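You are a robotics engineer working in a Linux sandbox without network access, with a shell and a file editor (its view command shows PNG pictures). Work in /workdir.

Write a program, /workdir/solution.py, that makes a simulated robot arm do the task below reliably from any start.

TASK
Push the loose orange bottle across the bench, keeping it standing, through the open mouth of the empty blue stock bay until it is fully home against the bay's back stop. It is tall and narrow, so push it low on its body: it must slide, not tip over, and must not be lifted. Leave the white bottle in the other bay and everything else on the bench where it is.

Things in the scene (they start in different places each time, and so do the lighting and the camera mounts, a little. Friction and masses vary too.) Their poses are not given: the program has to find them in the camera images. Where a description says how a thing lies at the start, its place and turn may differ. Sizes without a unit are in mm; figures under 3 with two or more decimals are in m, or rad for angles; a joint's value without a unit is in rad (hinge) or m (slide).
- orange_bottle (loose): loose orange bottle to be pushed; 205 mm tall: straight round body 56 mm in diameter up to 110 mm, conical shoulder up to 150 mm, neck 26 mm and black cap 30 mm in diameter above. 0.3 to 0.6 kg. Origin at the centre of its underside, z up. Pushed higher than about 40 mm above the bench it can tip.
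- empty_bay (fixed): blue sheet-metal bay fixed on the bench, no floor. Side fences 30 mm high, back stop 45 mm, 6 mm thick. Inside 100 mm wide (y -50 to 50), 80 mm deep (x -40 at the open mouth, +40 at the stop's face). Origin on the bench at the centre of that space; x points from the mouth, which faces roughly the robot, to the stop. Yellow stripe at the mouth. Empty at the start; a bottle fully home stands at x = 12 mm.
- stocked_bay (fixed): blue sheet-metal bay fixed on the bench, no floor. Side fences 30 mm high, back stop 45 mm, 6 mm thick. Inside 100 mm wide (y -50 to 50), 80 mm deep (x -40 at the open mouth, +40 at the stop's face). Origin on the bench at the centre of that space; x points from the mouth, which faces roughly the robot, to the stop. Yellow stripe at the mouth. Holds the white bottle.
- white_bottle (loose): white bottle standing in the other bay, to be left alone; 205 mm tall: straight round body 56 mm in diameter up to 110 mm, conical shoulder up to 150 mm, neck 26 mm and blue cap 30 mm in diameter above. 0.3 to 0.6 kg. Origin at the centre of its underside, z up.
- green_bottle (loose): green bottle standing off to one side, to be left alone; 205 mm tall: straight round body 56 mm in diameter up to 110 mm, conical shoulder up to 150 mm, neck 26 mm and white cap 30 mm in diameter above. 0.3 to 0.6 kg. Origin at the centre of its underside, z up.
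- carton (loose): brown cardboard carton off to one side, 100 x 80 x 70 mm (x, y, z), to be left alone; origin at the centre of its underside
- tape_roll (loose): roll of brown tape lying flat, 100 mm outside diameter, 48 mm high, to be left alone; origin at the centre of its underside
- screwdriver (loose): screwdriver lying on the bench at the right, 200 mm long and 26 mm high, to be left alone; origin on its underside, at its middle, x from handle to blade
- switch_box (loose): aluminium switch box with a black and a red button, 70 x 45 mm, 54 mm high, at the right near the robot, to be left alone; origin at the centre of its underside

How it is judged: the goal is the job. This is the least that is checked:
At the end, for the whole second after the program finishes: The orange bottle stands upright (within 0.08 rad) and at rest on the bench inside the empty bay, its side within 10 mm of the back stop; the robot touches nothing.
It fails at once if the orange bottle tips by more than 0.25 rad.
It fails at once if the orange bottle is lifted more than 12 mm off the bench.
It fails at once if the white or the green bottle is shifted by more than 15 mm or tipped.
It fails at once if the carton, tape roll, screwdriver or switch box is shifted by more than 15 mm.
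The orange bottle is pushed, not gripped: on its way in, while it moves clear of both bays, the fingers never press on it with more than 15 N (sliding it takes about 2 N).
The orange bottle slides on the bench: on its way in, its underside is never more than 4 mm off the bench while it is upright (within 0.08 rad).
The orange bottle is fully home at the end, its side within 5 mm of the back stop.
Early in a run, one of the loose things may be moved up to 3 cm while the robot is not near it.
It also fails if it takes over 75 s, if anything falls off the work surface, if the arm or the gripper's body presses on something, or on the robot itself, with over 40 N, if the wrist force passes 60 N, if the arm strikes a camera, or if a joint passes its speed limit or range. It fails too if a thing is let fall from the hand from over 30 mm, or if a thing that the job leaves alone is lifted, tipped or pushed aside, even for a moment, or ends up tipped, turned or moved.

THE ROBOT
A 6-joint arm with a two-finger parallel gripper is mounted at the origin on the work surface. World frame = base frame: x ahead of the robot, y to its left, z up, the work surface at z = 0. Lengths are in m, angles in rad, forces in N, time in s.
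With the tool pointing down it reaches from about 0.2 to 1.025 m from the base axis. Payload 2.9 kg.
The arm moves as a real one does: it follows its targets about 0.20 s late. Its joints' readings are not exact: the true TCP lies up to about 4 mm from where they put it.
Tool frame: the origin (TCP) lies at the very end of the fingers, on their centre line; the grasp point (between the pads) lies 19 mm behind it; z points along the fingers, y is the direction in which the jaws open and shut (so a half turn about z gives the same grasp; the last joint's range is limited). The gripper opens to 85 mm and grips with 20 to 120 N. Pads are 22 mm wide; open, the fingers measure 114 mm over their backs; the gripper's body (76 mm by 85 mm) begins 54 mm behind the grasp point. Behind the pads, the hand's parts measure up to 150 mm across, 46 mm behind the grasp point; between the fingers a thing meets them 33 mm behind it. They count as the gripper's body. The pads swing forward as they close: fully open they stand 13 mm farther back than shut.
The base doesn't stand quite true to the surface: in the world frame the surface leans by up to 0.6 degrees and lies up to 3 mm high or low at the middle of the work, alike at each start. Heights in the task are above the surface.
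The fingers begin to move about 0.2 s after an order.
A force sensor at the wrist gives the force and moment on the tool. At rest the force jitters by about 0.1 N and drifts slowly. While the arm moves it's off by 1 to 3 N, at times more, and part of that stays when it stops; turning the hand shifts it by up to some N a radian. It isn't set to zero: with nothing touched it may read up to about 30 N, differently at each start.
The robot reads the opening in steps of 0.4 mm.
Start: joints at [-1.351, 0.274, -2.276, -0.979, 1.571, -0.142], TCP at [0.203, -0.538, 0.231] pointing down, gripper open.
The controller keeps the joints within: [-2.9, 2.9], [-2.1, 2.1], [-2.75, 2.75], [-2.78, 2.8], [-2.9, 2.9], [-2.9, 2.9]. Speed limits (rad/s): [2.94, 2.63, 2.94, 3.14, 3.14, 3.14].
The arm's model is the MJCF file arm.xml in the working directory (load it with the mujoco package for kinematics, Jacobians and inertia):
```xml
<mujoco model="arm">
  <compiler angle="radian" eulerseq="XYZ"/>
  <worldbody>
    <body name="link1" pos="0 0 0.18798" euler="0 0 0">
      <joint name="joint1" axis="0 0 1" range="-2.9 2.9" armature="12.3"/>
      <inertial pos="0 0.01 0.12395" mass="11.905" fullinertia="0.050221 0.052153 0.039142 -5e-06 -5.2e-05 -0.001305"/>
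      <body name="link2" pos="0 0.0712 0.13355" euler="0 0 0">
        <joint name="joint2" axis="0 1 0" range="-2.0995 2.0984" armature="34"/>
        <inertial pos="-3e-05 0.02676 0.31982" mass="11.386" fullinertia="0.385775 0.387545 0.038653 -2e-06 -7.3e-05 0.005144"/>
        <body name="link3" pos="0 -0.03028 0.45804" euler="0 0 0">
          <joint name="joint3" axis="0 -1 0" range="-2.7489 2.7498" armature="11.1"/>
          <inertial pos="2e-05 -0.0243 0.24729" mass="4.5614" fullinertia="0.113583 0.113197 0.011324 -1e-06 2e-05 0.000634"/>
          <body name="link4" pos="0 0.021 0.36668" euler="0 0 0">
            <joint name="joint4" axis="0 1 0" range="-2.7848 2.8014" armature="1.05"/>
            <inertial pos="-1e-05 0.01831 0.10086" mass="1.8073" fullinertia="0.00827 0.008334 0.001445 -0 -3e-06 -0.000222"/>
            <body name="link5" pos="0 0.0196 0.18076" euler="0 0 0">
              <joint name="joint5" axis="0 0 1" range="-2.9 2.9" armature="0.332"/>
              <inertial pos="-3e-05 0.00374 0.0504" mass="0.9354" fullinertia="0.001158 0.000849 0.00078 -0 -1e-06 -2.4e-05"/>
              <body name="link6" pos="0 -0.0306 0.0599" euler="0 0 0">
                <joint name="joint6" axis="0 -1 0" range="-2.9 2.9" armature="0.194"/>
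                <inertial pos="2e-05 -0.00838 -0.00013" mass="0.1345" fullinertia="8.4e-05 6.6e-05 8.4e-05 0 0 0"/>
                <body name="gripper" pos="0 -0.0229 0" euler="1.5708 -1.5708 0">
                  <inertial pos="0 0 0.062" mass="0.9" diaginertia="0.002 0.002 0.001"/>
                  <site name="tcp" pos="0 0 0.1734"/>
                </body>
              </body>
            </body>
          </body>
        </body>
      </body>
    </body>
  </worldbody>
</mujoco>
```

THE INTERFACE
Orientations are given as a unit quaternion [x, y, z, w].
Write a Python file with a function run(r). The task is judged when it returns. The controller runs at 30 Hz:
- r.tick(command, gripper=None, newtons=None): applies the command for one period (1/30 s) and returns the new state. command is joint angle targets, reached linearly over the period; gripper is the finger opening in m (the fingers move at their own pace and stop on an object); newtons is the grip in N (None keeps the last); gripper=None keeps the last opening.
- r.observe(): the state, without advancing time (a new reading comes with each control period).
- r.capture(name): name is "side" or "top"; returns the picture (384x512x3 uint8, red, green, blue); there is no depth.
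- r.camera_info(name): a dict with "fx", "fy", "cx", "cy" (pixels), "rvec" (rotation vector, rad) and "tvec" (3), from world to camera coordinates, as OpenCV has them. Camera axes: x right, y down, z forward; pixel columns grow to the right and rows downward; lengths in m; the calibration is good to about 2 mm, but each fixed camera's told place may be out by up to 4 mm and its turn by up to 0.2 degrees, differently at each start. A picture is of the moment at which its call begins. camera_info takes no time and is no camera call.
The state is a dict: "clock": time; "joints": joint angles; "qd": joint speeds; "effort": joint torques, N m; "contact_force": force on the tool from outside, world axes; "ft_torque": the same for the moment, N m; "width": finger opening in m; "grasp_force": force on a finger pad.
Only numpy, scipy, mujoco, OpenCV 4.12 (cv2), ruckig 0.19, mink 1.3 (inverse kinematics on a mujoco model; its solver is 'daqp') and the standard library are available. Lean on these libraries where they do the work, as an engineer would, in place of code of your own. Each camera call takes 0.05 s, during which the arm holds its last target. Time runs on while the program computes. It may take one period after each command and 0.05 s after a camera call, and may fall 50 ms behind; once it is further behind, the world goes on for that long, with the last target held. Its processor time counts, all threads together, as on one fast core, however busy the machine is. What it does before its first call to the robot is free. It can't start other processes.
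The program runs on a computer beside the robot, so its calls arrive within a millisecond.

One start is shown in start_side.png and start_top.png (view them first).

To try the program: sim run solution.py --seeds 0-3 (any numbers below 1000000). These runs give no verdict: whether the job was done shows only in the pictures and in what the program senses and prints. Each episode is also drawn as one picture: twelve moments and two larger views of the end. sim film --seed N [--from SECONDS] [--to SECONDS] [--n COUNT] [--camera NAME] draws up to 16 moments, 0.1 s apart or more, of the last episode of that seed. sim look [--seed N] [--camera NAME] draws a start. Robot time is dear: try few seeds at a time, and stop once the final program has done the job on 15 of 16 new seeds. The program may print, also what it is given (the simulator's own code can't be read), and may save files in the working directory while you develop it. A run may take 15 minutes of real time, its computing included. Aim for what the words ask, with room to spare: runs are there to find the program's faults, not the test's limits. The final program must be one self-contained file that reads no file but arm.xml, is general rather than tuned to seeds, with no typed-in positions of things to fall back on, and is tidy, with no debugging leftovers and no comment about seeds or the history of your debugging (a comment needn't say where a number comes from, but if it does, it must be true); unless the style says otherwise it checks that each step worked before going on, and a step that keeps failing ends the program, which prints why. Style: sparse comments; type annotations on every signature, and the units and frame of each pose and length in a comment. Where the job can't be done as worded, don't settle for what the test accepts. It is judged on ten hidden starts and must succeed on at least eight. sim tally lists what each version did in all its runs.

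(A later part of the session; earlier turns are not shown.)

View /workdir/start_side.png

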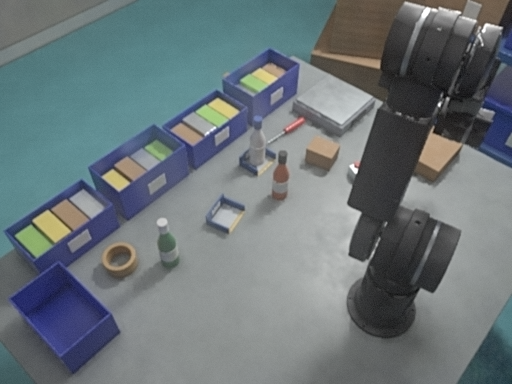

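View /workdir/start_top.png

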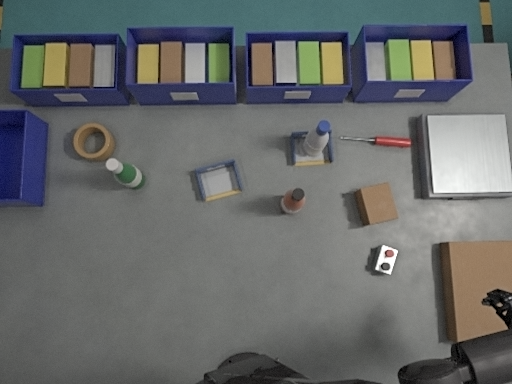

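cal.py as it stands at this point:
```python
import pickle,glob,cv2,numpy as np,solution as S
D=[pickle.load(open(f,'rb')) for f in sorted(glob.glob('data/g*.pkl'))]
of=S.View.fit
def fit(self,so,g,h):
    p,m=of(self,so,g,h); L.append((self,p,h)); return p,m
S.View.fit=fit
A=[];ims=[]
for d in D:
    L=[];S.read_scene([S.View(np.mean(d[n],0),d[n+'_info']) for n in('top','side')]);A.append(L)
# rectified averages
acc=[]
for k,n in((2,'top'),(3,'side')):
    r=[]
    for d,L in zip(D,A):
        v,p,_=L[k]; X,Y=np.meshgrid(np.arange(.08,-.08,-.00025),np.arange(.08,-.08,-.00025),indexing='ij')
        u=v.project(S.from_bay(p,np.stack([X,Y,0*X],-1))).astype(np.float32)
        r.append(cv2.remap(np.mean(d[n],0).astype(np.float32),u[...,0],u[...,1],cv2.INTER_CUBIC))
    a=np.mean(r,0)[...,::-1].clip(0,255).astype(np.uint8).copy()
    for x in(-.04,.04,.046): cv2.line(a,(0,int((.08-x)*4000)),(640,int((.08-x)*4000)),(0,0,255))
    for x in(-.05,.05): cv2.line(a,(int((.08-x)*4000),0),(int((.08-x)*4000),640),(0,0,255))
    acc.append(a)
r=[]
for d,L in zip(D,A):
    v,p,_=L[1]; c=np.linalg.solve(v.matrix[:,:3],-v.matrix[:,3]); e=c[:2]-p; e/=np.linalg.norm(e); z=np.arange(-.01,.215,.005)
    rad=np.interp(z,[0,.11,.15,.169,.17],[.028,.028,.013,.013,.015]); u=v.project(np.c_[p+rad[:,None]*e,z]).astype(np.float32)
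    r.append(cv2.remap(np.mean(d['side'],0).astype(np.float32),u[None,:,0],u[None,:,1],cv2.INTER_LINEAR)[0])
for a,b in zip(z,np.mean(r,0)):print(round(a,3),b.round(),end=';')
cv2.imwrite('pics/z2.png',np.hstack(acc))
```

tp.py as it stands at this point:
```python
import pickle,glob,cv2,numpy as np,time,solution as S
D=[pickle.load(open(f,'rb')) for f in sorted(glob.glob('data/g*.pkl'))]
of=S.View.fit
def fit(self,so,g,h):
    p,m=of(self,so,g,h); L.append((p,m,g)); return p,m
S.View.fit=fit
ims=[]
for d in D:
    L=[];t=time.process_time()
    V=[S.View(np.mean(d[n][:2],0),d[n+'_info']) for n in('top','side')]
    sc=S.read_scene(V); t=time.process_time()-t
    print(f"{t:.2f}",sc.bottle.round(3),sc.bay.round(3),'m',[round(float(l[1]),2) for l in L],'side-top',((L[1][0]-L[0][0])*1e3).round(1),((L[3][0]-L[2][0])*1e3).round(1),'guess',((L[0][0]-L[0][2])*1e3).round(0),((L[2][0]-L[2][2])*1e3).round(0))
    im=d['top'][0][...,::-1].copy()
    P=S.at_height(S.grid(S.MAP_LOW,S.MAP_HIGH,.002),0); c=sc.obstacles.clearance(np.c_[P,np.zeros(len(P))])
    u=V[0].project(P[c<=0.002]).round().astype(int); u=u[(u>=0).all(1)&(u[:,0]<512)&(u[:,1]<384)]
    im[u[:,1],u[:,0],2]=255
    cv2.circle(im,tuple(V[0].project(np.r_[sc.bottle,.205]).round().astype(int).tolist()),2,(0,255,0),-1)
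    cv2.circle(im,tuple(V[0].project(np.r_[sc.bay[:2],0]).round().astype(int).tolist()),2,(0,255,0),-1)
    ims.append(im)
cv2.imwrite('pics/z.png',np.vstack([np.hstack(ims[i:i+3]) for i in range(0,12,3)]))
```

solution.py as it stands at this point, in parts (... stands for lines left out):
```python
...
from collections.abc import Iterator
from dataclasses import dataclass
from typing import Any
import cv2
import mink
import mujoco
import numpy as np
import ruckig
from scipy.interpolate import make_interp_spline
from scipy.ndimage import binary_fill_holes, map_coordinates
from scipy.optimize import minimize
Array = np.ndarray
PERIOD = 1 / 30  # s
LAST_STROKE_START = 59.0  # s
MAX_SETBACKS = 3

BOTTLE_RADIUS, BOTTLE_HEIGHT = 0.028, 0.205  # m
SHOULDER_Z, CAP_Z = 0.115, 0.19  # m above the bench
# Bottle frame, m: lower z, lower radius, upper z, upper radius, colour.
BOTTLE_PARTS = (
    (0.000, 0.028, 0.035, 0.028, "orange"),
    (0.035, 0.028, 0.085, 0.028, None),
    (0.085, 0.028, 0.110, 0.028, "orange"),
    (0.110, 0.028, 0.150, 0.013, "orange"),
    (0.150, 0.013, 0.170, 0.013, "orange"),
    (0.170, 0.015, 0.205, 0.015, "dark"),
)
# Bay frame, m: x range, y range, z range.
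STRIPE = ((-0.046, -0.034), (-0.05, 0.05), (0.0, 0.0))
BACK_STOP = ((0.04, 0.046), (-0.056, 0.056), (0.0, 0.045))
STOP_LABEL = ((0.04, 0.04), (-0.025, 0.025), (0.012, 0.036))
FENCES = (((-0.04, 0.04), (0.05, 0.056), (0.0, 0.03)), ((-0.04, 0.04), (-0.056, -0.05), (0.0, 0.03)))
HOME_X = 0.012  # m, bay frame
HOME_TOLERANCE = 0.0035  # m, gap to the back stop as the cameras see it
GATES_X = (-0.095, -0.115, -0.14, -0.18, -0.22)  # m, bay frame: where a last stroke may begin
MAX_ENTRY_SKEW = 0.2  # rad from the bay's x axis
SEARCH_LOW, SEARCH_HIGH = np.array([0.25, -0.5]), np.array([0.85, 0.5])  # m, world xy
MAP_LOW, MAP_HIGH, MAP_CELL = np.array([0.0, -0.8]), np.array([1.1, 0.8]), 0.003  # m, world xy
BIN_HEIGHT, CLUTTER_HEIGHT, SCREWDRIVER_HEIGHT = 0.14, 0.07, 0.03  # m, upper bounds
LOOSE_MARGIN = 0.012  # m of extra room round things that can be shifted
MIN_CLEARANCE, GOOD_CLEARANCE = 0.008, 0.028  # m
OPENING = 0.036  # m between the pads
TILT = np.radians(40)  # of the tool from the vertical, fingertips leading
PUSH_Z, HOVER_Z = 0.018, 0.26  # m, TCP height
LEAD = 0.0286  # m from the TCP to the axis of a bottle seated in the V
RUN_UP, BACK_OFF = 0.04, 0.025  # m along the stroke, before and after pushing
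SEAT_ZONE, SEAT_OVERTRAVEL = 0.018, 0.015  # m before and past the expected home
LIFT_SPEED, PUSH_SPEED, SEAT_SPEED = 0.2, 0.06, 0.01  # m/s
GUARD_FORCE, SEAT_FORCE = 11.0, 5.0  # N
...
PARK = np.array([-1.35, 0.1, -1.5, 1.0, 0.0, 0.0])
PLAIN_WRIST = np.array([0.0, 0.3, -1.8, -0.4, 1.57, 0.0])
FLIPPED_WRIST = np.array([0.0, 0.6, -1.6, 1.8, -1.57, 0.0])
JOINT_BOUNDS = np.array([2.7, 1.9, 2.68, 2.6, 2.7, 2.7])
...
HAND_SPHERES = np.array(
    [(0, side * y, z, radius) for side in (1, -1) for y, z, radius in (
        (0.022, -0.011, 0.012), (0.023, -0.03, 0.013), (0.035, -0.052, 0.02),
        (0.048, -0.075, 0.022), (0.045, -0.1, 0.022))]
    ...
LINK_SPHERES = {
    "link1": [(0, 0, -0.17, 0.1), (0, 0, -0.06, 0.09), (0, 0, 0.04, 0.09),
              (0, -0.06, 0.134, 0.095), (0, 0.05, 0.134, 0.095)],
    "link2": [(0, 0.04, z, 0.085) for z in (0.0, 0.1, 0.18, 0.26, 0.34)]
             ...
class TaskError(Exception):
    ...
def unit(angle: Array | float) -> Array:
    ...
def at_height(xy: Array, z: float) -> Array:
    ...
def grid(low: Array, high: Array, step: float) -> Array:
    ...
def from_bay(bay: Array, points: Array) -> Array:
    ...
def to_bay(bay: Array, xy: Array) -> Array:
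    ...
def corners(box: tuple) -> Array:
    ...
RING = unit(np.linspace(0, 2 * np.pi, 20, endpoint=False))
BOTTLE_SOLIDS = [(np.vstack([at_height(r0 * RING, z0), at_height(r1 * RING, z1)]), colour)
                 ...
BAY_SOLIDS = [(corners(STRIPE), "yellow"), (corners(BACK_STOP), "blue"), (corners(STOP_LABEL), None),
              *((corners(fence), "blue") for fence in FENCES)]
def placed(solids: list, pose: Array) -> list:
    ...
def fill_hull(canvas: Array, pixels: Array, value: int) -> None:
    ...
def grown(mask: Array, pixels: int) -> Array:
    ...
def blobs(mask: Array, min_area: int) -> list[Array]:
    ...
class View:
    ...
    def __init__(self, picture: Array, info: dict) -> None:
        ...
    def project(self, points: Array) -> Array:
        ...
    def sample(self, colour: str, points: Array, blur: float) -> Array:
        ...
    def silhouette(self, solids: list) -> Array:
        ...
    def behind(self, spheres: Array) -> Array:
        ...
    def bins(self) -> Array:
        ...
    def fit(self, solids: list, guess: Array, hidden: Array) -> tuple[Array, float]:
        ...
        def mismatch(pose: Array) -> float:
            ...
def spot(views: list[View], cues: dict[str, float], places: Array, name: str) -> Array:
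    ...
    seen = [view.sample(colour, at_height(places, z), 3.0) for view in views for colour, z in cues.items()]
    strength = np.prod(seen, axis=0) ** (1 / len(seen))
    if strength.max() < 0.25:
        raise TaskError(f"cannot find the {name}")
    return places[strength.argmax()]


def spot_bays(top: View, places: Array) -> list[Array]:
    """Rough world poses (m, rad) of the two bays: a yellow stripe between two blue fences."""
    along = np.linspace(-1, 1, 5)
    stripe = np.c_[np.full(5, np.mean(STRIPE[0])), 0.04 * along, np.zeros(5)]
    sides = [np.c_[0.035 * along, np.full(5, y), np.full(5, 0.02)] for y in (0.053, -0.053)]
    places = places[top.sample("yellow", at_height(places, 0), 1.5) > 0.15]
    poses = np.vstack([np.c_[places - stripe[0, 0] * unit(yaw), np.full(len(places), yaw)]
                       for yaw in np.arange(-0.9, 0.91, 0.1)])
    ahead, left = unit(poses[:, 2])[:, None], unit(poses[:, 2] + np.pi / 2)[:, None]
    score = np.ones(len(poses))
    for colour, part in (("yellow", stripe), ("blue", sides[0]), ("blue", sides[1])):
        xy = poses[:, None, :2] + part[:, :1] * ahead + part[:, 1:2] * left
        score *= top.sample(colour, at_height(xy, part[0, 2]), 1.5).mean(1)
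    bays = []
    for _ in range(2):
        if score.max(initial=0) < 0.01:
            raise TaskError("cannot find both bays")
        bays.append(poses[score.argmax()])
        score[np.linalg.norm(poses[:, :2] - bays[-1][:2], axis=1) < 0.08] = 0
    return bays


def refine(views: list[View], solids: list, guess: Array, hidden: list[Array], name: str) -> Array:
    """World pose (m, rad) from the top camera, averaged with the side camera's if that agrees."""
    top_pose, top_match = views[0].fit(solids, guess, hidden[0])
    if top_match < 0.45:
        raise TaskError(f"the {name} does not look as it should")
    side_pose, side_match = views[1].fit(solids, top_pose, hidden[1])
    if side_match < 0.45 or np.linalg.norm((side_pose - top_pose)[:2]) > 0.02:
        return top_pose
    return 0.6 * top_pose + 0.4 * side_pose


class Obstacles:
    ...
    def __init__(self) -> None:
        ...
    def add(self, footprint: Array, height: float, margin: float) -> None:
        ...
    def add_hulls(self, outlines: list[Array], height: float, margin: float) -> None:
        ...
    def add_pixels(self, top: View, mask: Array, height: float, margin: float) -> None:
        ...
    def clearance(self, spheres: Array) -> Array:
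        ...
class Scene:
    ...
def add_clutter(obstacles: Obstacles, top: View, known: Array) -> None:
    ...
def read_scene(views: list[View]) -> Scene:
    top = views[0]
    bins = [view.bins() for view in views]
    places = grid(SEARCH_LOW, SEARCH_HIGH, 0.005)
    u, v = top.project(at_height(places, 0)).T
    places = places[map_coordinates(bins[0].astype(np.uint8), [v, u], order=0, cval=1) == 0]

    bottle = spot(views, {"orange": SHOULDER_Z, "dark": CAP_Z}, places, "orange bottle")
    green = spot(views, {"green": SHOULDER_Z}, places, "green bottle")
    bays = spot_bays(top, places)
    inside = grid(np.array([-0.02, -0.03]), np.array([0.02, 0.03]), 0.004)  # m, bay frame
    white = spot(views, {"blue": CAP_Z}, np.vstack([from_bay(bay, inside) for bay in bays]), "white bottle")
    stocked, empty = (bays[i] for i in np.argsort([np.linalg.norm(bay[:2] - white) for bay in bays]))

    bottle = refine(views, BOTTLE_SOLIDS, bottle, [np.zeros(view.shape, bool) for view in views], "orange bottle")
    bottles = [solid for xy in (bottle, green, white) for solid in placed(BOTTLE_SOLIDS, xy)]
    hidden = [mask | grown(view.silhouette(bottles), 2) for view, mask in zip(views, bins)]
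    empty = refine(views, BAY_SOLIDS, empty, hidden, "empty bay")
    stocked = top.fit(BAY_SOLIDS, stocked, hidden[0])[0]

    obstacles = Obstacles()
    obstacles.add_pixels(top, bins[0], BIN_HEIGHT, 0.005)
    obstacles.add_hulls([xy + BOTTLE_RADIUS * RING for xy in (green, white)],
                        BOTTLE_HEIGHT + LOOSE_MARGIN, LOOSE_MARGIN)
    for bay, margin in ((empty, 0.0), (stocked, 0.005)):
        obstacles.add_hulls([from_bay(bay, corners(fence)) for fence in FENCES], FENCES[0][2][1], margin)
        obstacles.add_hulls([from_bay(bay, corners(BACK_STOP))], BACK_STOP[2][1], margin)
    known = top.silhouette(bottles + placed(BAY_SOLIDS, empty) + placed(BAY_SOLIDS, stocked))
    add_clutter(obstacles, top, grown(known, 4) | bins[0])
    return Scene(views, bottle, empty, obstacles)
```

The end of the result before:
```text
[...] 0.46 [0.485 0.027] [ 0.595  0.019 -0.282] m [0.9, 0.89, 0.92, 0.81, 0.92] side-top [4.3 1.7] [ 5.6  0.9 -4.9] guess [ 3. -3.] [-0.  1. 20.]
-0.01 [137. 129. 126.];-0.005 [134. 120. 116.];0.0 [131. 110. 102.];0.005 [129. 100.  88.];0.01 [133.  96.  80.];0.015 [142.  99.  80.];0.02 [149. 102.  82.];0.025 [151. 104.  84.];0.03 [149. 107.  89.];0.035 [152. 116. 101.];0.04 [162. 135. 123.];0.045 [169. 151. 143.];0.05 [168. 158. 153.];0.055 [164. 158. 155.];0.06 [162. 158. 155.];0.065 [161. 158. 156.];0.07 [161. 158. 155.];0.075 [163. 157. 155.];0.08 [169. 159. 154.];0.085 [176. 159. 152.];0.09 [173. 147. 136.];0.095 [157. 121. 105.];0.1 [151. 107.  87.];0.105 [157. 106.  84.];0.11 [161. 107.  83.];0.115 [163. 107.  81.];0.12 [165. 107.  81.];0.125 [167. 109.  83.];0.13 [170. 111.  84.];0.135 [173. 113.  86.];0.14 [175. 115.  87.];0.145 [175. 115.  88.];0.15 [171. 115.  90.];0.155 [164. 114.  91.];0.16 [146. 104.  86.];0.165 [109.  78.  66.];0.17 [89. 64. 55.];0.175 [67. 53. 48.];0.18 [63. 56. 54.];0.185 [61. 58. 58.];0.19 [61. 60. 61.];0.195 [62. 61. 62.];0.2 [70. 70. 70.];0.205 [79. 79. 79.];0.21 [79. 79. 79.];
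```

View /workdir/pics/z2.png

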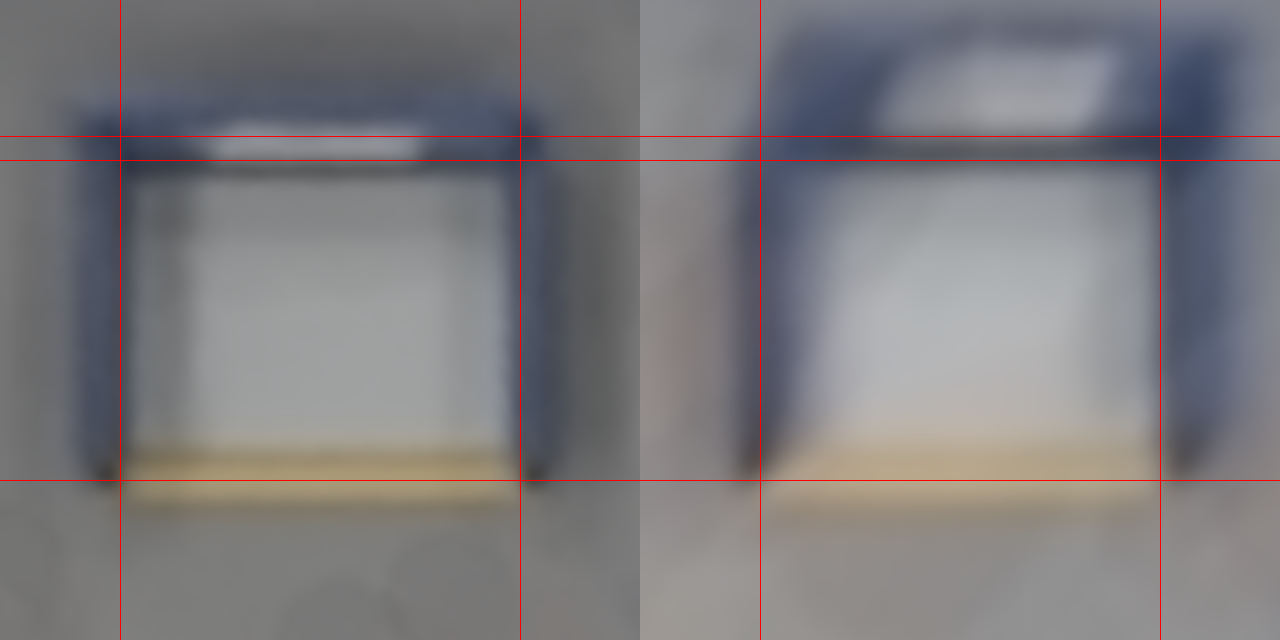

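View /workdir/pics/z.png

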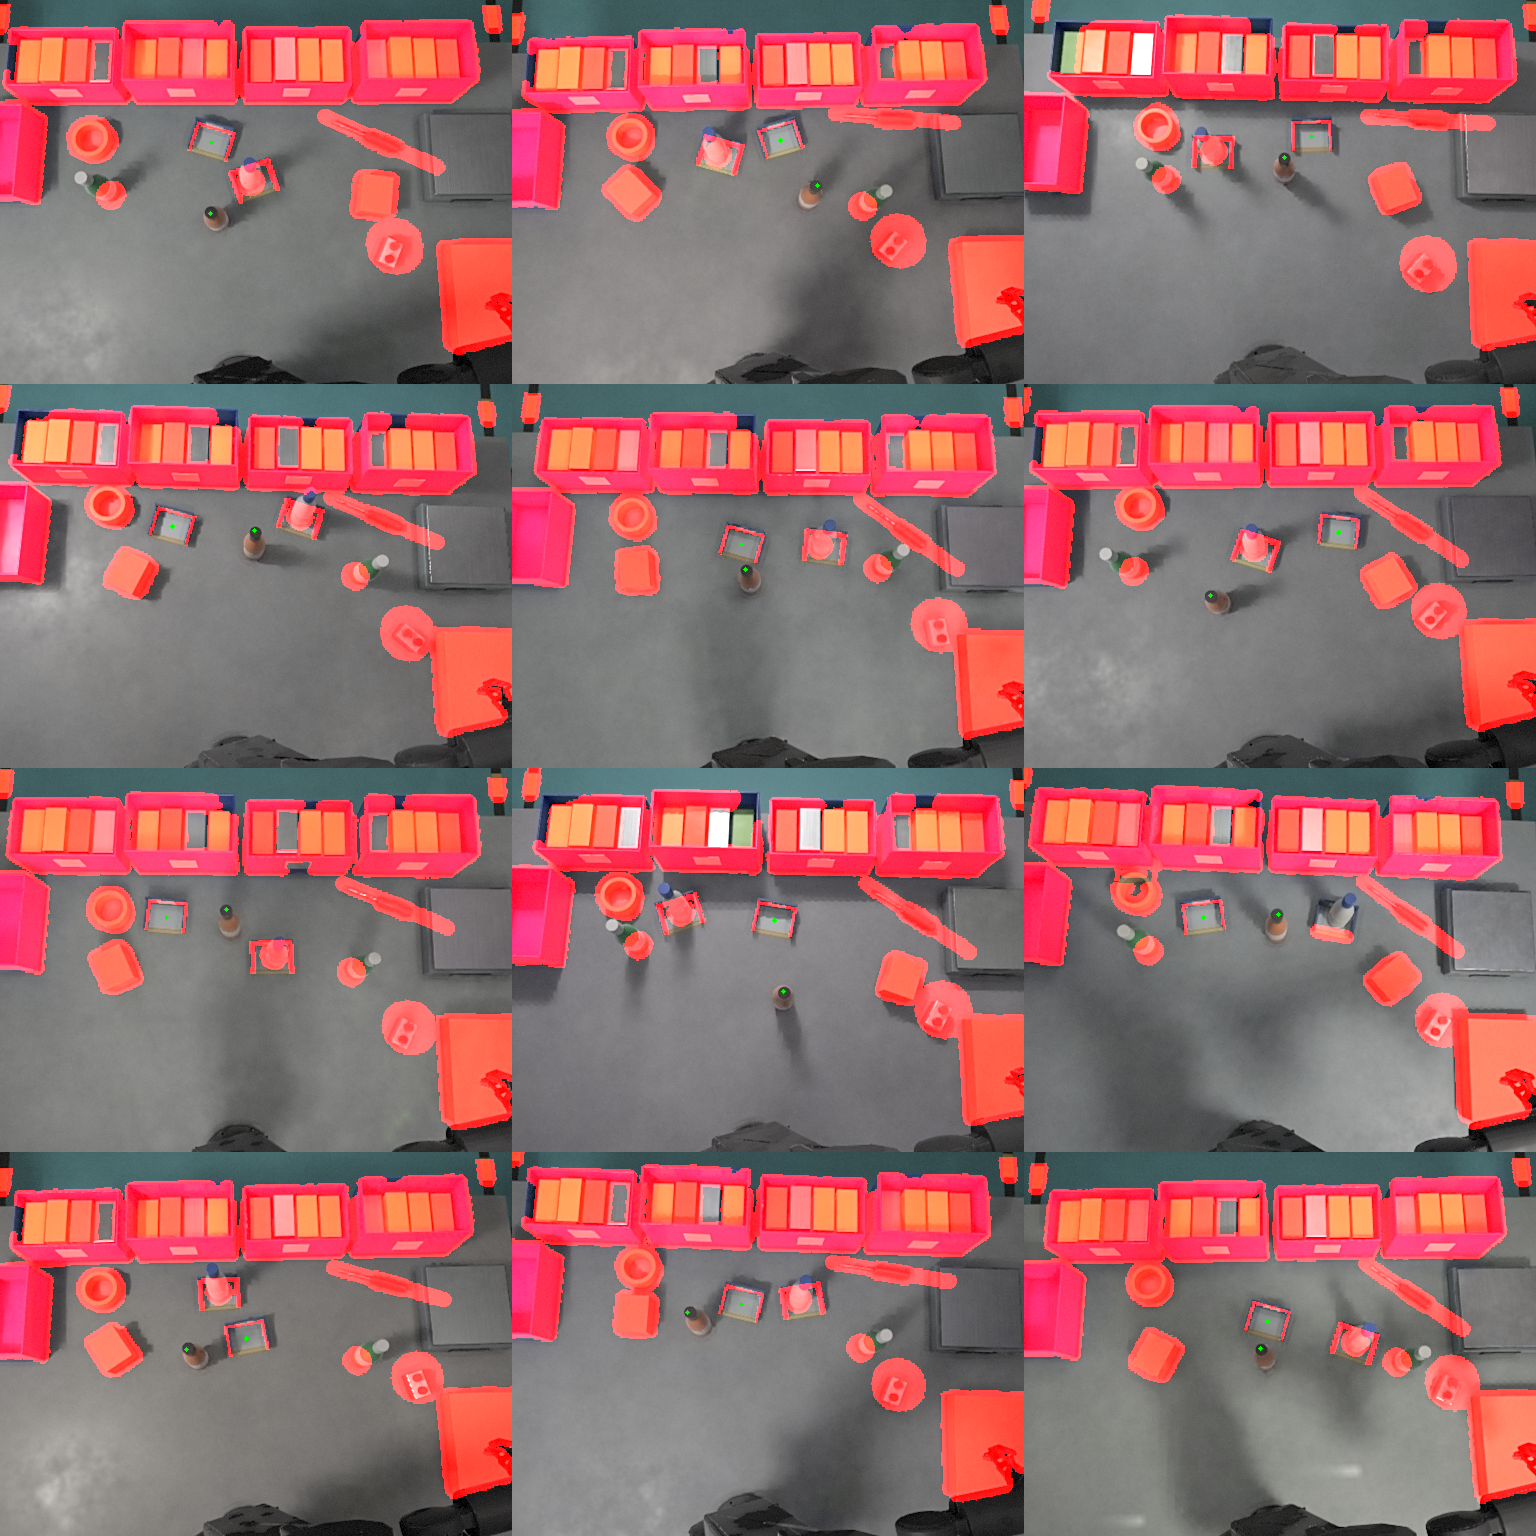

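```bash
cd /workdir; python - <<'E'
s=open('solution.py').read()
s=s.replace('STRIPE = ((-0.046, -0.034)','STRIPE = ((-0.04, -0.03)')
s=s.replace('0.035, 0.028, "orange"','0.040, 0.028, "orange"').replace('(0.035, 0.028, 0.085,','(0.040, 0.028, 0.090,').replace('(0.085, 0.028, 0.110','(0.090, 0.028, 0.110')
a=s.index('def spot_bays');b=s.index('def refine')
s=s[:a]+'''def spot_bays(top: View, places: Array, bins: Array) -> list[Array]:
    """Rough world poses (m, rad) of the two bays: a thin yellow stripe between two blue fences."""
    places = places[top.sample("yellow", at_height(places, 0), 1.5) > 0.12]
    stripe_x = np.mean(STRIPE[0])
    poses = np.vstack([np.c_[places - stripe_x * unit(yaw), np.full(len(places), yaw)]
                       for yaw in np.arange(-0.9, 0.91, 0.1)])
    ahead, left = unit(poses[:, 2])[:, None], unit(poses[:, 2] + np.pi / 2)[:, None]
    span = np.linspace(-0.035, 0.035, 5)[:, None]  # m, bay frame

    def along(colour: str, x: Array | float, y: Array | float, z: float) -> Array:
        """Mean colour on a row of bay-frame points (m), for each pose."""
        return top.sample(colour, at_height(poses[:, None, :2] + x * ahead + y * left, z), 1.5).mean(1)

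    stripe = along("yellow", stripe_x, span, 0) - along("yellow", stripe_x + 0.02, span, 0)
    score = stripe * along("blue", span, 0.053, 0.02) * along("blue", span, -0.053, 0.02)
    bays = []
    for _ in range(6):
        if score.max(initial=0) <= 0:
            break
        guess = poses[score.argmax()]
        score[np.linalg.norm(poses[:, :2] - guess[:2], axis=1) < 0.07] = 0
        pose, match = top.fit(BAY_SOLIDS, guess, bins)
        if match > 0.55:
            bays.append(pose)
        if len(bays) == 2:
            return bays
    raise TaskError("cannot find both bays")


'''+s[b:]
s=s.replace('spot_bays(top, places)\n','spot_bays(top, places, bins[0])\n')
s+='''

def something_moved(scene: Scene, views: list[View], parked_arm: Array) -> bool:
    """Whether colour now shows where the bench was bare. The arm is grey, so it can only hide colour."""
    bounds = corners(((SEARCH_LOW[0], SEARCH_HIGH[0]), (SEARCH_LOW[1], SEARCH_HIGH[1]), (0, BOTTLE_HEIGHT)))
    for before, now in zip(scene.views, views):
        watched = before.silhouette([(bounds, None)]) & ~before.behind(parked_arm)
        if blobs(watched & (now.saturation > 0.09) & ~grown(before.saturation > 0.05, 1), 10):
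            return True
    return False


# ---------------------------------------------------------------- planning

def tool_axes(heading: Array | float) -> Array:
    """Tool-to-world rotation for pushing along a heading (rad from world x)."""
    ahead, left = at_height(unit(heading), 0), at_height(unit(heading + np.pi / 2), 0)
    fingers = ahead * np.sin(TILT) - np.array([0, 0, np.cos(TILT)])
    return np.stack([np.cross(left, fingers), left, fingers], axis=-1)


@dataclass
class Stroke:
    start: Array  # bottle's world xy, m
    end: Array  # bottle's world xy, m
    last: bool

    def __post_init__(self) -> None:
        step = self.end - self.start
        self.length = float(np.linalg.norm(step))  # m
        self.heading = float(np.arctan2(step[1], step[0]))  # rad from world x

    def tcp(self, travel: float) -> Array:
        """World TCP position (m) with the seated bottle some way (m) along the stroke."""
        return at_height(self.start + (travel - LEAD) * unit(self.heading), PUSH_Z)

    def resembles(self, other: "Stroke") -> bool:
        apart = max(np.linalg.norm(self.start - other.start), np.linalg.norm(self.end - other.end))
        return apart < 0.06 and np.cos(self.heading - other.heading) > np.cos(0.06)


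@dataclass
class Line:
    """A straight TCP move at a fixed orientation."""
    marks: Array  # m along the line
    joints: Array  # rad, at each mark

    def at(self, distance: Array | float) -> Array:
        """Joint angles (rad) at a distance (m) along the line."""
        return make_interp_spline(self.marks, self.joints, k=2)(distance)


@dataclass
class Motion:
    stroke: Stroke
    lean: float  # m by which the hand hovers behind the stroke, to stay within reach
    descent: Line
    push: Line


class Kinematics:
    def __init__(self) -> None:
        model = mujoco.MjModel.from_xml_path("arm.xml")
        self.data = mujoco.MjData(model)
        self.model = model
        self.configuration = mink.Configuration(model)
        self.task = mink.FrameTask("tcp", "site", position_cost=1.0, orientation_cost=0.3, lm_damping=0.05)
        self.limits = [mink.ConfigurationLimit(model)]
        self.link = np.array([model.body(name).id for name, rows in LINK_SPHERES.items() for _ in rows])
        self.local = np.vstack(list(LINK_SPHERES.values()))
        self.owner = np.r_[self.link, np.full(len(HAND_SPHERES), model.body("gripper").id)]
        self.may_meet = self.owner[:, None] - self.owner >= 2
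        self.may_meet[:, self.owner == model.body("link4").id] = False
        self.may_meet[self.owner == model.body("link3").id] = False

    def tool(self, q: Array) -> tuple[Array, Array]:
        """World TCP position (m) and rotation at joint angles (rad)."""
        self.data.qpos[:] = q
        mujoco.mj_kinematics(self.model, self.data)
        return self.data.site_xpos[0].copy(), self.data.site_xmat[0].reshape(3, 3).copy()

    def spheres(self, q: Array) -> Array:
        """The arm's bounding spheres (world centre and radius, m) at joint angles (rad)."""
        position, rotation = self.tool(q)
        links = self.data.xpos[self.link] + np.einsum(
            "nij,nj->ni", self.data.xmat[self.link].reshape(-1, 3, 3), self.local[:, :3])
        hand = position + HAND_SPHERES[:, :3] @ rotation.T
        return np.c_[np.vstack([links, hand]), np.r_[self.local[:, 3], HAND_SPHERES[:, 3]]]

    def solve(self, position: Array, rotation: Array, seed: Array) -> Array | None:
        """Joint angles (rad) near a seed for a world TCP pose (m), if there are any."""
        self.configuration.update(seed)
        self.task.set_target(mink.SE3.from_rotation_and_translation(mink.SO3.from_matrix(rotation), position))
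        for _ in range(25):
            step = mink.solve_ik(self.configuration, [self.task], 1.0, "daqp", 1e-6, limits=self.limits)
            self.configuration.integrate_inplace(step / max(1.0, abs(step).max() / 0.4), 1.0)
            if np.linalg.norm(self.task.compute_error(self.configuration)) < 1e-4:
                q = self.configuration.q
                return q if (abs(q) < JOINT_BOUNDS).all() and q[2] < -0.4 and q[4] * seed[4] > 0 else None
        return None

    def line(self, q: Array, target: Array) -> Line | None:
        """The straight move from joint angles (rad) to a world TCP position (m), if within reach."""
        origin, rotation = self.tool(q)
        length = np.linalg.norm(target - origin)
        shares = np.linspace(0, 1, 3 + int(length / 0.025))
        joints = [q]
        for share in shares[1:]:
            joints.append(self.solve(origin + share * (target - origin), rotation, joints[-1]))
            if joints[-1] is None:
                return None
        return Line(shares * length, np.array(joints))

    def is_clear(self, joints: Array, obstacles: Obstacles, bottles: Array) -> bool:
        """Whether postures (rad) miss the bench, the obstacles, the arm and the bottle (world xy, m, at each)."""
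        spheres = np.array([self.spheres(q) for q in joints])
        centres, radii = spheres[..., :3], spheres[..., 3]
        a, b = np.nonzero(self.may_meet)
        own = np.linalg.norm(centres[:, a] - centres[:, b], axis=-1) - radii[:, a] - radii[:, b]
        beside = np.linalg.norm(centres[..., :2] - bottles.reshape(-1, 1, 2), axis=-1) - BOTTLE_RADIUS
        bottle = np.hypot(beside.clip(0), (centres[..., 2] - BOTTLE_HEIGHT).clip(0)) - radii
        outer = self.owner >= self.model.body("link3").id
        bulky = outer & (radii[0] > 0.03)
        return bool(own.min() > 0.005 and bottle[:, bulky].min() > 0.01
                    and (centres[..., 2] - radii)[:, bulky].min() > 0.03
                    and obstacles.clearance(spheres[:, bulky]).min() > MIN_CLEARANCE
                    and obstacles.clearance(spheres[:, outer]).min() > 0)


def hover_over(tcp: Array, heading: float, lean: float) -> Array:
    """World position (m) above a world TCP position (m), set back by lean (m) against the heading (rad)."""
    return at_height(tcp[:2] - lean * unit(heading), HOVER_Z)


def stroke_costs(obstacles: Obstacles, starts: Array, ends: Array, last: bool) -> Array:
    """Cost of strokes between world xy points (m), infinite where the bottle or hand would not fit."""
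    starts, ends = (points.reshape(-1, 2) for points in np.broadcast_arrays(starts, ends))
    lengths = np.linalg.norm(ends - starts, axis=1)
    headings = np.arctan2(*(ends - starts).T[::-1])
    ahead, shares = unit(headings)[:, None], np.linspace(0, 1, 20)[:, None]

    # The bottle has no say in where it starts, and on the last stroke it has to meet the stop.
    travel = lengths[:, None, None] * shares
    path = at_height(starts[:, None] + travel * ahead, 0)
    room = obstacles.clearance(at_height(path, BOTTLE_RADIUS))
    room[(travel[..., 0] > lengths[:, None] - 0.025) & last] = np.inf
    room = np.where(room >= room[:, :1] - 0.002, np.maximum(room, 1.5 * MIN_CLEARANCE), room).min(1)

    travel = (lengths[:, None, None] + RUN_UP) * shares - RUN_UP - LEAD
    tcp = at_height(starts[:, None] + travel * ahead, PUSH_Z)
    centres = tcp[:, :, None] + np.einsum("nij,kj->nki", tool_axes(headings), HAND_SPHERES[:, :3])[:, None]
    radii = np.broadcast_to(HAND_SPHERES[:, 3:], centres.shape[:-1] + (1,))
    room = np.minimum(room, obstacles.clearance(np.concatenate([centres, radii], axis=-1)).min((1, 2)))

    squeeze = ((GOOD_CLEARANCE - room) / (GOOD_CLEARANCE - MIN_CLEARANCE)).clip(0)
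    cost = 1 + 2 * lengths + (0.8 if last else 1.5) * squeeze ** 2
    return np.where((room >= MIN_CLEARANCE) & (last | (lengths > 0.02)), cost, np.inf)


def routes(scene: Scene) -> Iterator[list[Stroke]]:
    """Routes of one to three strokes that leave room for the bottle and hand, cheapest first."""
    bottle, bay, obstacles = scene.bottle, scene.bay, scene.obstacles
    home = from_bay(bay, np.array([HOME_X, 0.0]))
    options = []

    x, y = to_bay(bay, bottle)
    for end_y in (0.0, y / 2, y):
        if abs(np.arctan2(end_y - y, HOME_X - x)) < MAX_ENTRY_SKEW and abs(end_y) < 0.014:
            end = from_bay(bay, np.array([HOME_X, end_y]))
            options.append((stroke_costs(obstacles, bottle, end, True)[0] + 10 * abs(end_y), [bottle, end]))

    vias = grid(bottle - 0.25, bottle + 0.25, 0.02)
    vias = vias[(vias > SEARCH_LOW).all(1) & (vias < SEARCH_HIGH).all(1)]
    vias = vias[obstacles.clearance(at_height(at_height(vias, 0), BOTTLE_RADIUS)) > 2 * MIN_CLEARANCE]
    to_via = stroke_costs(obstacles, bottle, vias, False)
    vias, to_via = vias[np.isfinite(to_via)], to_via[np.isfinite(to_via)]
    for gate_x in GATES_X:
        gate = from_bay(bay, np.array([gate_x, 0.0]))
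        entry = stroke_costs(obstacles, gate, home, True)[0]
        options.append((stroke_costs(obstacles, bottle, gate, False)[0] + entry, [bottle, gate, home]))
        costs = to_via + stroke_costs(obstacles, vias, gate, False) + entry
        options += [(cost, [bottle, via, gate, home]) for cost, via in zip(costs, vias)]

    for index in np.argsort([cost for cost, _ in options]):
        cost, points = options[index]
        if np.isfinite(cost):
            yield [Stroke(a, b, b is points[-1]) for a, b in zip(points, points[1:])]


def plan_motion(kinematics: Kinematics, obstacles: Obstacles, stroke: Stroke) -> Motion | None:
    """Arm motion for a stroke from the parked posture and back, if a collision-free one exists."""
    first, final = stroke.tcp(-RUN_UP), stroke.tcp(stroke.length + SEAT_OVERTRAVEL * stroke.last)
    azimuth = np.arctan2(final[1], final[0])
    outward = np.cos(stroke.heading - azimuth) > 0.35
    for wrist in (FLIPPED_WRIST, PLAIN_WRIST) if outward else (PLAIN_WRIST, FLIPPED_WRIST):
        seed = np.r_[azimuth, wrist[1:]]
        rotation = tool_axes(stroke.heading)
        if kinematics.tool(seed)[1][:, 1] @ rotation[:, 1] < 0:
            rotation = rotation * [-1, -1, 1]
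        low = kinematics.solve(first, rotation, seed)
        push = None if low is None else kinematics.line(low, final)
        if push is None:
            continue
        pushed = np.clip(push.marks - RUN_UP, 0, stroke.length)[:, None]
        checked = push.marks <= RUN_UP + stroke.length
        bottles = stroke.start + pushed * unit(stroke.heading)
        if not kinematics.is_clear(push.joints[checked], obstacles, bottles[checked]):
            continue
        withdrawn = push.at(RUN_UP + stroke.length - BACK_OFF)
        for lean in (0.0, 0.06, 0.12):
            lifts = [kinematics.line(q, hover_over(kinematics.tool(q)[0], stroke.heading, lean))
                     for q in (low, withdrawn)]
            if all(lift is not None and kinematics.is_clear(
                    np.vstack([lift.joints, np.linspace(lift.joints[-1], PARK, 30)]), obstacles, bottle)
                    for lift, bottle in zip(lifts, (stroke.start, stroke.end))):
                return Motion(stroke, lean, Line(lifts[0].marks, lifts[0].joints[::-1]), push)
    return None


def plan(kinematics: Kinematics, scene: Scene) -> Motion:
    """The first stroke of the cheapest route that the arm can follow to its end."""
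    rejected: list[Stroke] = []
    for route in routes(scene):
        if any(stroke.resembles(bad) for stroke in route for bad in rejected):
            continue
        for stroke in reversed(route):
            motion = plan_motion(kinematics, scene.obstacles, stroke)
            if motion is None:
                rejected.append(stroke)
                break
        else:
            return motion
        if len(rejected) > 40:
            break
    raise TaskError("there is no clear route into the bay")


# ---------------------------------------------------------------- acting

def profile(start: Array, end: Array, speed: float, acceleration: float) -> Iterator[Array]:
    """Set points, one a period, of a smooth straight move; limits are in the units of start and end."""
    count = len(start)
    request, trajectory = ruckig.InputParameter(count), ruckig.Trajectory(count)
    request.current_position, request.target_position = list(start), list(end)
    request.max_velocity = [speed] * count
    request.max_acceleration = [acceleration] * count
    request.max_jerk = [6 * acceleration] * count
    request.synchronization = ruckig.Synchronization.Phase
    ruckig.Ruckig(count).calculate(request, trajectory)
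    for time in np.arange(PERIOD, trajectory.duration + PERIOD, PERIOD):
        yield np.array(trajectory.at_time(min(time, trajectory.duration))[0])


class Arm:
    def __init__(self, robot: Any, kinematics: Kinematics) -> None:
        self.robot, self.kinematics = robot, kinematics
        self.state = robot.observe()
        self.command = np.array(self.state["joints"])  # rad
        self.forces = [self.state["contact_force"]]  # N, world axes

    def tick(self, q: Array) -> None:
        self.command = q
        self.state = self.robot.tick(q, gripper=OPENING, newtons=40.0)
        self.forces.append(self.state["contact_force"])

    def force(self, periods: int) -> Array:
        """Mean wrist force (N, world axes) over the last periods."""
        return np.mean(self.forces[-periods:], axis=0)

    def settle(self) -> None:
        for _ in range(45):
            self.tick(self.command)
            if abs(self.state["joints"] - self.command).max() < 0.003 and abs(self.state["qd"]).max() < 0.02:
                return
        raise TaskError("the arm does not reach its target")

    def swing(self, q: Array) -> None:
        """Joint-space move (rad) above the things on the bench."""
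        for point in profile(self.command, q, 1.5, 3.0):
            self.tick(point)
        self.settle()

    def follow(self, line: Line, start: float, end: float, speed: float, limit: float = np.inf) -> bool:
        """Move between two distances (m) along a line; stop and return False if the force changes by limit (N)."""
        rest = self.force(4)
        marks = np.concatenate(list(profile(np.array([start]), np.array([end]), speed, 0.5)))
        for q in line.at(np.r_[marks, np.full(7, end)]):
            self.tick(q)
            if np.linalg.norm(self.force(2) - rest) > limit:
                self.command = np.array(self.state["joints"])
                return False
        return True

    def go_straight(self, target: Array, speed: float) -> None:
        """Move the TCP to a world position (m) at a speed (m/s)."""
        line = self.kinematics.line(self.command, target)
        if line is None:
            raise TaskError("the hand cannot withdraw in a straight line")
        self.follow(line, 0, line.marks[-1], speed)

    def look(self, frames: int) -> list[View]:
        return [View(np.mean([self.robot.capture(name) for _ in range(frames)], axis=0),
                     self.robot.camera_info(name)) for name in ("top", "side")]


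def push(arm: Arm, motion: Motion) -> str | None:
    """Push along the stroke and back away from the bottle. Returns what went wrong, if anything."""
    stroke, line = motion.stroke, motion.push
    seat = RUN_UP + stroke.length - SEAT_ZONE * stroke.last  # m along the line
    problem = None
    if not arm.follow(line, 0, seat, PUSH_SPEED, GUARD_FORCE):
        problem = "the push was blocked"
    elif stroke.last and arm.follow(line, seat, line.marks[-1], SEAT_SPEED, SEAT_FORCE):
        problem = "the back stop was not felt"
    arm.go_straight(arm.kinematics.tool(arm.command)[0] - BACK_OFF * at_height(unit(stroke.heading), 0), PUSH_SPEED)
    return problem


def perform(arm: Arm, scene: Scene, motion: Motion) -> str | None:
    """Carry out a stroke from the parked posture and back. Returns what went wrong, if anything."""
    parked_arm = arm.kinematics.spheres(PARK)
    arm.swing(motion.descent.joints[0])
    if something_moved(scene, arm.look(1), parked_arm):
        problem = "something moved on the bench"
    else:
        if not arm.follow(motion.descent, 0, motion.descent.marks[-1], LIFT_SPEED, GUARD_FORCE):
            problem = "the hand met something on its way down"
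        elif something_moved(scene, arm.look(1), parked_arm):
            problem = "something moved on the bench"
        else:
            problem = push(arm, motion)
        arm.go_straight(hover_over(arm.kinematics.tool(arm.command)[0], motion.stroke.heading, motion.lean),
                        LIFT_SPEED)
    arm.swing(PARK)
    return problem


def stock_bay(arm: Arm) -> None:
    arm.swing(PARK)
    if abs(arm.state["width"] - OPENING) > 0.003:
        raise TaskError("the fingers did not reach their opening")
    scene = read_scene(arm.look(2))
    setbacks = 0
    while True:
        if arm.robot.observe()["clock"] > LAST_STROKE_START:
            raise TaskError("there is no time for another stroke")
        motion = plan(arm.kinematics, scene)
        problem = perform(arm, scene, motion)
        scene = read_scene(arm.look(2))

        x, y = to_bay(scene.bay, scene.bottle)
        if motion.stroke.last and abs(HOME_X - x) < HOME_TOLERANCE and abs(y) < 0.03:
            print(f"The bottle is home: the cameras put it {1000 * (HOME_X - x):.1f} mm from the back stop.")
            return
        if not problem and (motion.stroke.last or np.linalg.norm(scene.bottle - motion.stroke.end) > 0.02):
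            problem = "the bottle did not arrive where it was pushed"
        if problem:
            setbacks += 1
            if setbacks > MAX_SETBACKS:
                raise TaskError(f"too many setbacks, the last being that {problem}")
            print(f"Planning again: {problem}.")


def run(r: Any) -> None:
    kinematics = Kinematics()
    try:
        stock_bay(Arm(r, kinematics))
    except TaskError as error:
        print(f"Stopped: {error}.")
'''
open('solution.py','w').write(s)
E
python tp.py; python cal.py >/dev/null; cat > tplan.py <<'E'
import pickle,glob,cv2,numpy as np,time,solution as S
D=[pickle.load(open(f,'rb')) for f in sorted(glob.glob('data/g*.pkl'))]
K=S.Kinematics(); pm=S.plan_motion
def p2(*a):
    m=pm(*a); N.append(m is not None); return m
S.plan_motion=p2
ims=[]
for i,d in enumerate(D):
    sc=S.read_scene([S.View(np.mean(d[n][:2],0),d[n+'_info']) for n in('top','side')]); im=d['top'][0][...,::-1].copy()
    for k in range(5):
        N=[];t=time.process_time()
        try: m=S.plan(K,sc)
        except S.TaskError as e: print(i,e,N);break
        s=m.stroke
        print(i,k,f"{time.process_time()-t:.2f}s rej {N.count(False)} head {np.degrees(s.heading):.0f} len {s.length:.3f} lean {m.lean} cost {S.stroke_costs(sc.obstacles,s.start,s.end,s.last)[0]:.2f}",m.push.joints[0].round(2),s.last)
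        u=sc.views[0].project(S.at_height(np.array([s.start,s.end]),0)).round().astype(int).tolist()
        cv2.arrowedLine(im,u[0],u[1],(0,255,0)); sc.bottle=s.end+np.random.randn(2)*.003
        if s.last:break
    ims.append(im)
cv2.imwrite('pics/z.png',np.vstack([np.hstack(ims[i:i+3]) for i in range(0,12,3)]))
E
python tplan.py
```

```text
0.24 [0.449 0.067] [ 0.67   0.087 -0.287] m [0.9, 0.78, 0.79, 0.9, 0.91, 0.9, 0.86] side-top [-117.5 -120.8  635.1] [-11.1  -0.1] guess [-3.  1.  3.] [9. 2.]
0 0 0.12s rej 2 head 26 len 0.123 lean 0.0 cost 1.35 [-0.42  0.78 -1.99  1.45 -2.08 -0.74] False
0 1 0.04s rej 0 head -14 len 0.124 lean 0.0 cost 1.79 [ 0.23  0.85 -1.61  1.6  -1.27  0.37] True
1 there is no clear route into the bay [False, False, False]
2 0 0.18s rej 4 head -149 len 0.058 lean 0.0 cost 1.89 [ 0.01  0.83 -1.68 -0.32  1.24 -0.42] False
2 1 0.12s rej 0 head -45 len 0.081 lean 0.0 cost 1.16 [ 0.07  0.91 -1.58  1.71 -1.07  0.72] False
2 2 0.03s rej 0 head 3 len 0.104 lean 0.0 cost 1.70 [-0.52  0.86 -1.63  1.61 -1.92 -0.45] True
3 there is no clear route into the bay []
4 0 0.08s rej 0 head 70 len 0.053 lean 0.0 cost 1.36 [-0.54  1.04 -2.59 -1.9   2.25 -1.82] False
4 1 0.05s rej 0 head -15 len 0.111 lean 0.0 cost 1.65 [ 0.17  0.79 -1.77  1.5  -1.3   0.34] True
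5 there is no clear route into the bay []
6 there is no clear route into the bay []
7 0 0.15s rej 0 head 18 len 0.135 lean 0.0 cost 1.27 [-0.85  0.87 -1.96  1.56 -2.21 -1.07] False
7 1 0.06s rej 0 head -10 len 0.111 lean 0.0 cost 1.67 [-0.16  0.75 -1.83  1.43 -1.56  0.01] True
8 there is no clear route into the bay []
9 0 0.10s rej 1 head -142 len 0.114 lean 0.0 cost 1.23 [ 0.26  0.78 -1.8  -0.34  1.32 -0.31] False
9 1 0.28s rej 6 head -108 len 0.032 lean 0.0 cost 1.06 [ 0.37  0.7  -2.36 -1.    1.05 -0.75] False
9 2 0.12s rej 0 head -42 len 0.085 lean 0.0 cost 1.17 [ 0.37  0.89 -1.82  1.64 -0.96  0.99] False
9 3 0.04s rej 0 head 8 len 0.109 lean 0.0 cost 1.63 [-0.54  0.72 -2.05  1.36 -1.99 -0.56] True
10 0 0.07s rej 0 head -162 len 0.095 lean 0.0 cost 1.78 [ 0.18  0.87 -1.53 -0.14  1.48 -0.11] False
10 1 0.09s rej 0 head -47 len 0.090 lean 0.0 cost 1.18 [ 0.53  1.14 -1.3   2.1  -0.89  1.29] False
10 2 0.04s rej 0 head -11 len 0.102 lean 0.0 cost 1.64 [ 0.05  0.76 -1.83  1.45 -1.42  0.18] True
11 0 0.12s rej 2 head -101 len 0.051 lean 0.0 cost 1.13 [ 0.28  0.79 -2.29 -1.14  0.96 -0.97] False
11 1 0.08s rej 0 head 71 len 0.077 lean 0.0 cost 1.55 [-0.69  0.92 -2.61 -1.67  2.22 -2.02] False
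11 2 0.05s rej 0 head -19 len 0.108 lean 0.0 cost 1.71 [ 0.12  0.76 -1.85  1.46 -1.29  0.35] True
Traceback (most recent call last):
  File "/workdir/tp.py", line 12, in <module>
    print(f"{t:.2f}",sc.bottle.round(3),sc.bay.round(3),'m',[round(float(l[1]),2) for l in L],'side-top',((L[1][0]-L[0][0])*1e3).round(1),((L[3][0]-L[2][0])*1e3).round(1),'guess',((L[0][0]-L[0][2])*1e3).round(0),((L[2][0]-L[2][2])*1e3).round(0))
                                                                                                                                            ~~~~~~~^~~~~~~~
ValueError: operands could not be broadcast together with shapes (2,) (3,) 
Traceback (most recent call last):
  File "/workdir/cal.py", line 16, in <module>
    u=v.project(S.from_bay(p,np.stack([X,Y,0*X],-1))).astype(np.float32)
                ~~~~~~~~~~^^^^^^^^^^^^^^^^^^^^^^^^^^
  File "/workdir/solution.py", line 110, in from_bay
    out[..., :2] = bay[:2] + out[..., :1] * unit(bay[2]) + out[..., 1:2] * unit(bay[2] + np.pi / 2)
                                                 ~~~^^^
IndexError: index 2 is out of bounds for axis 0 with size 2
```

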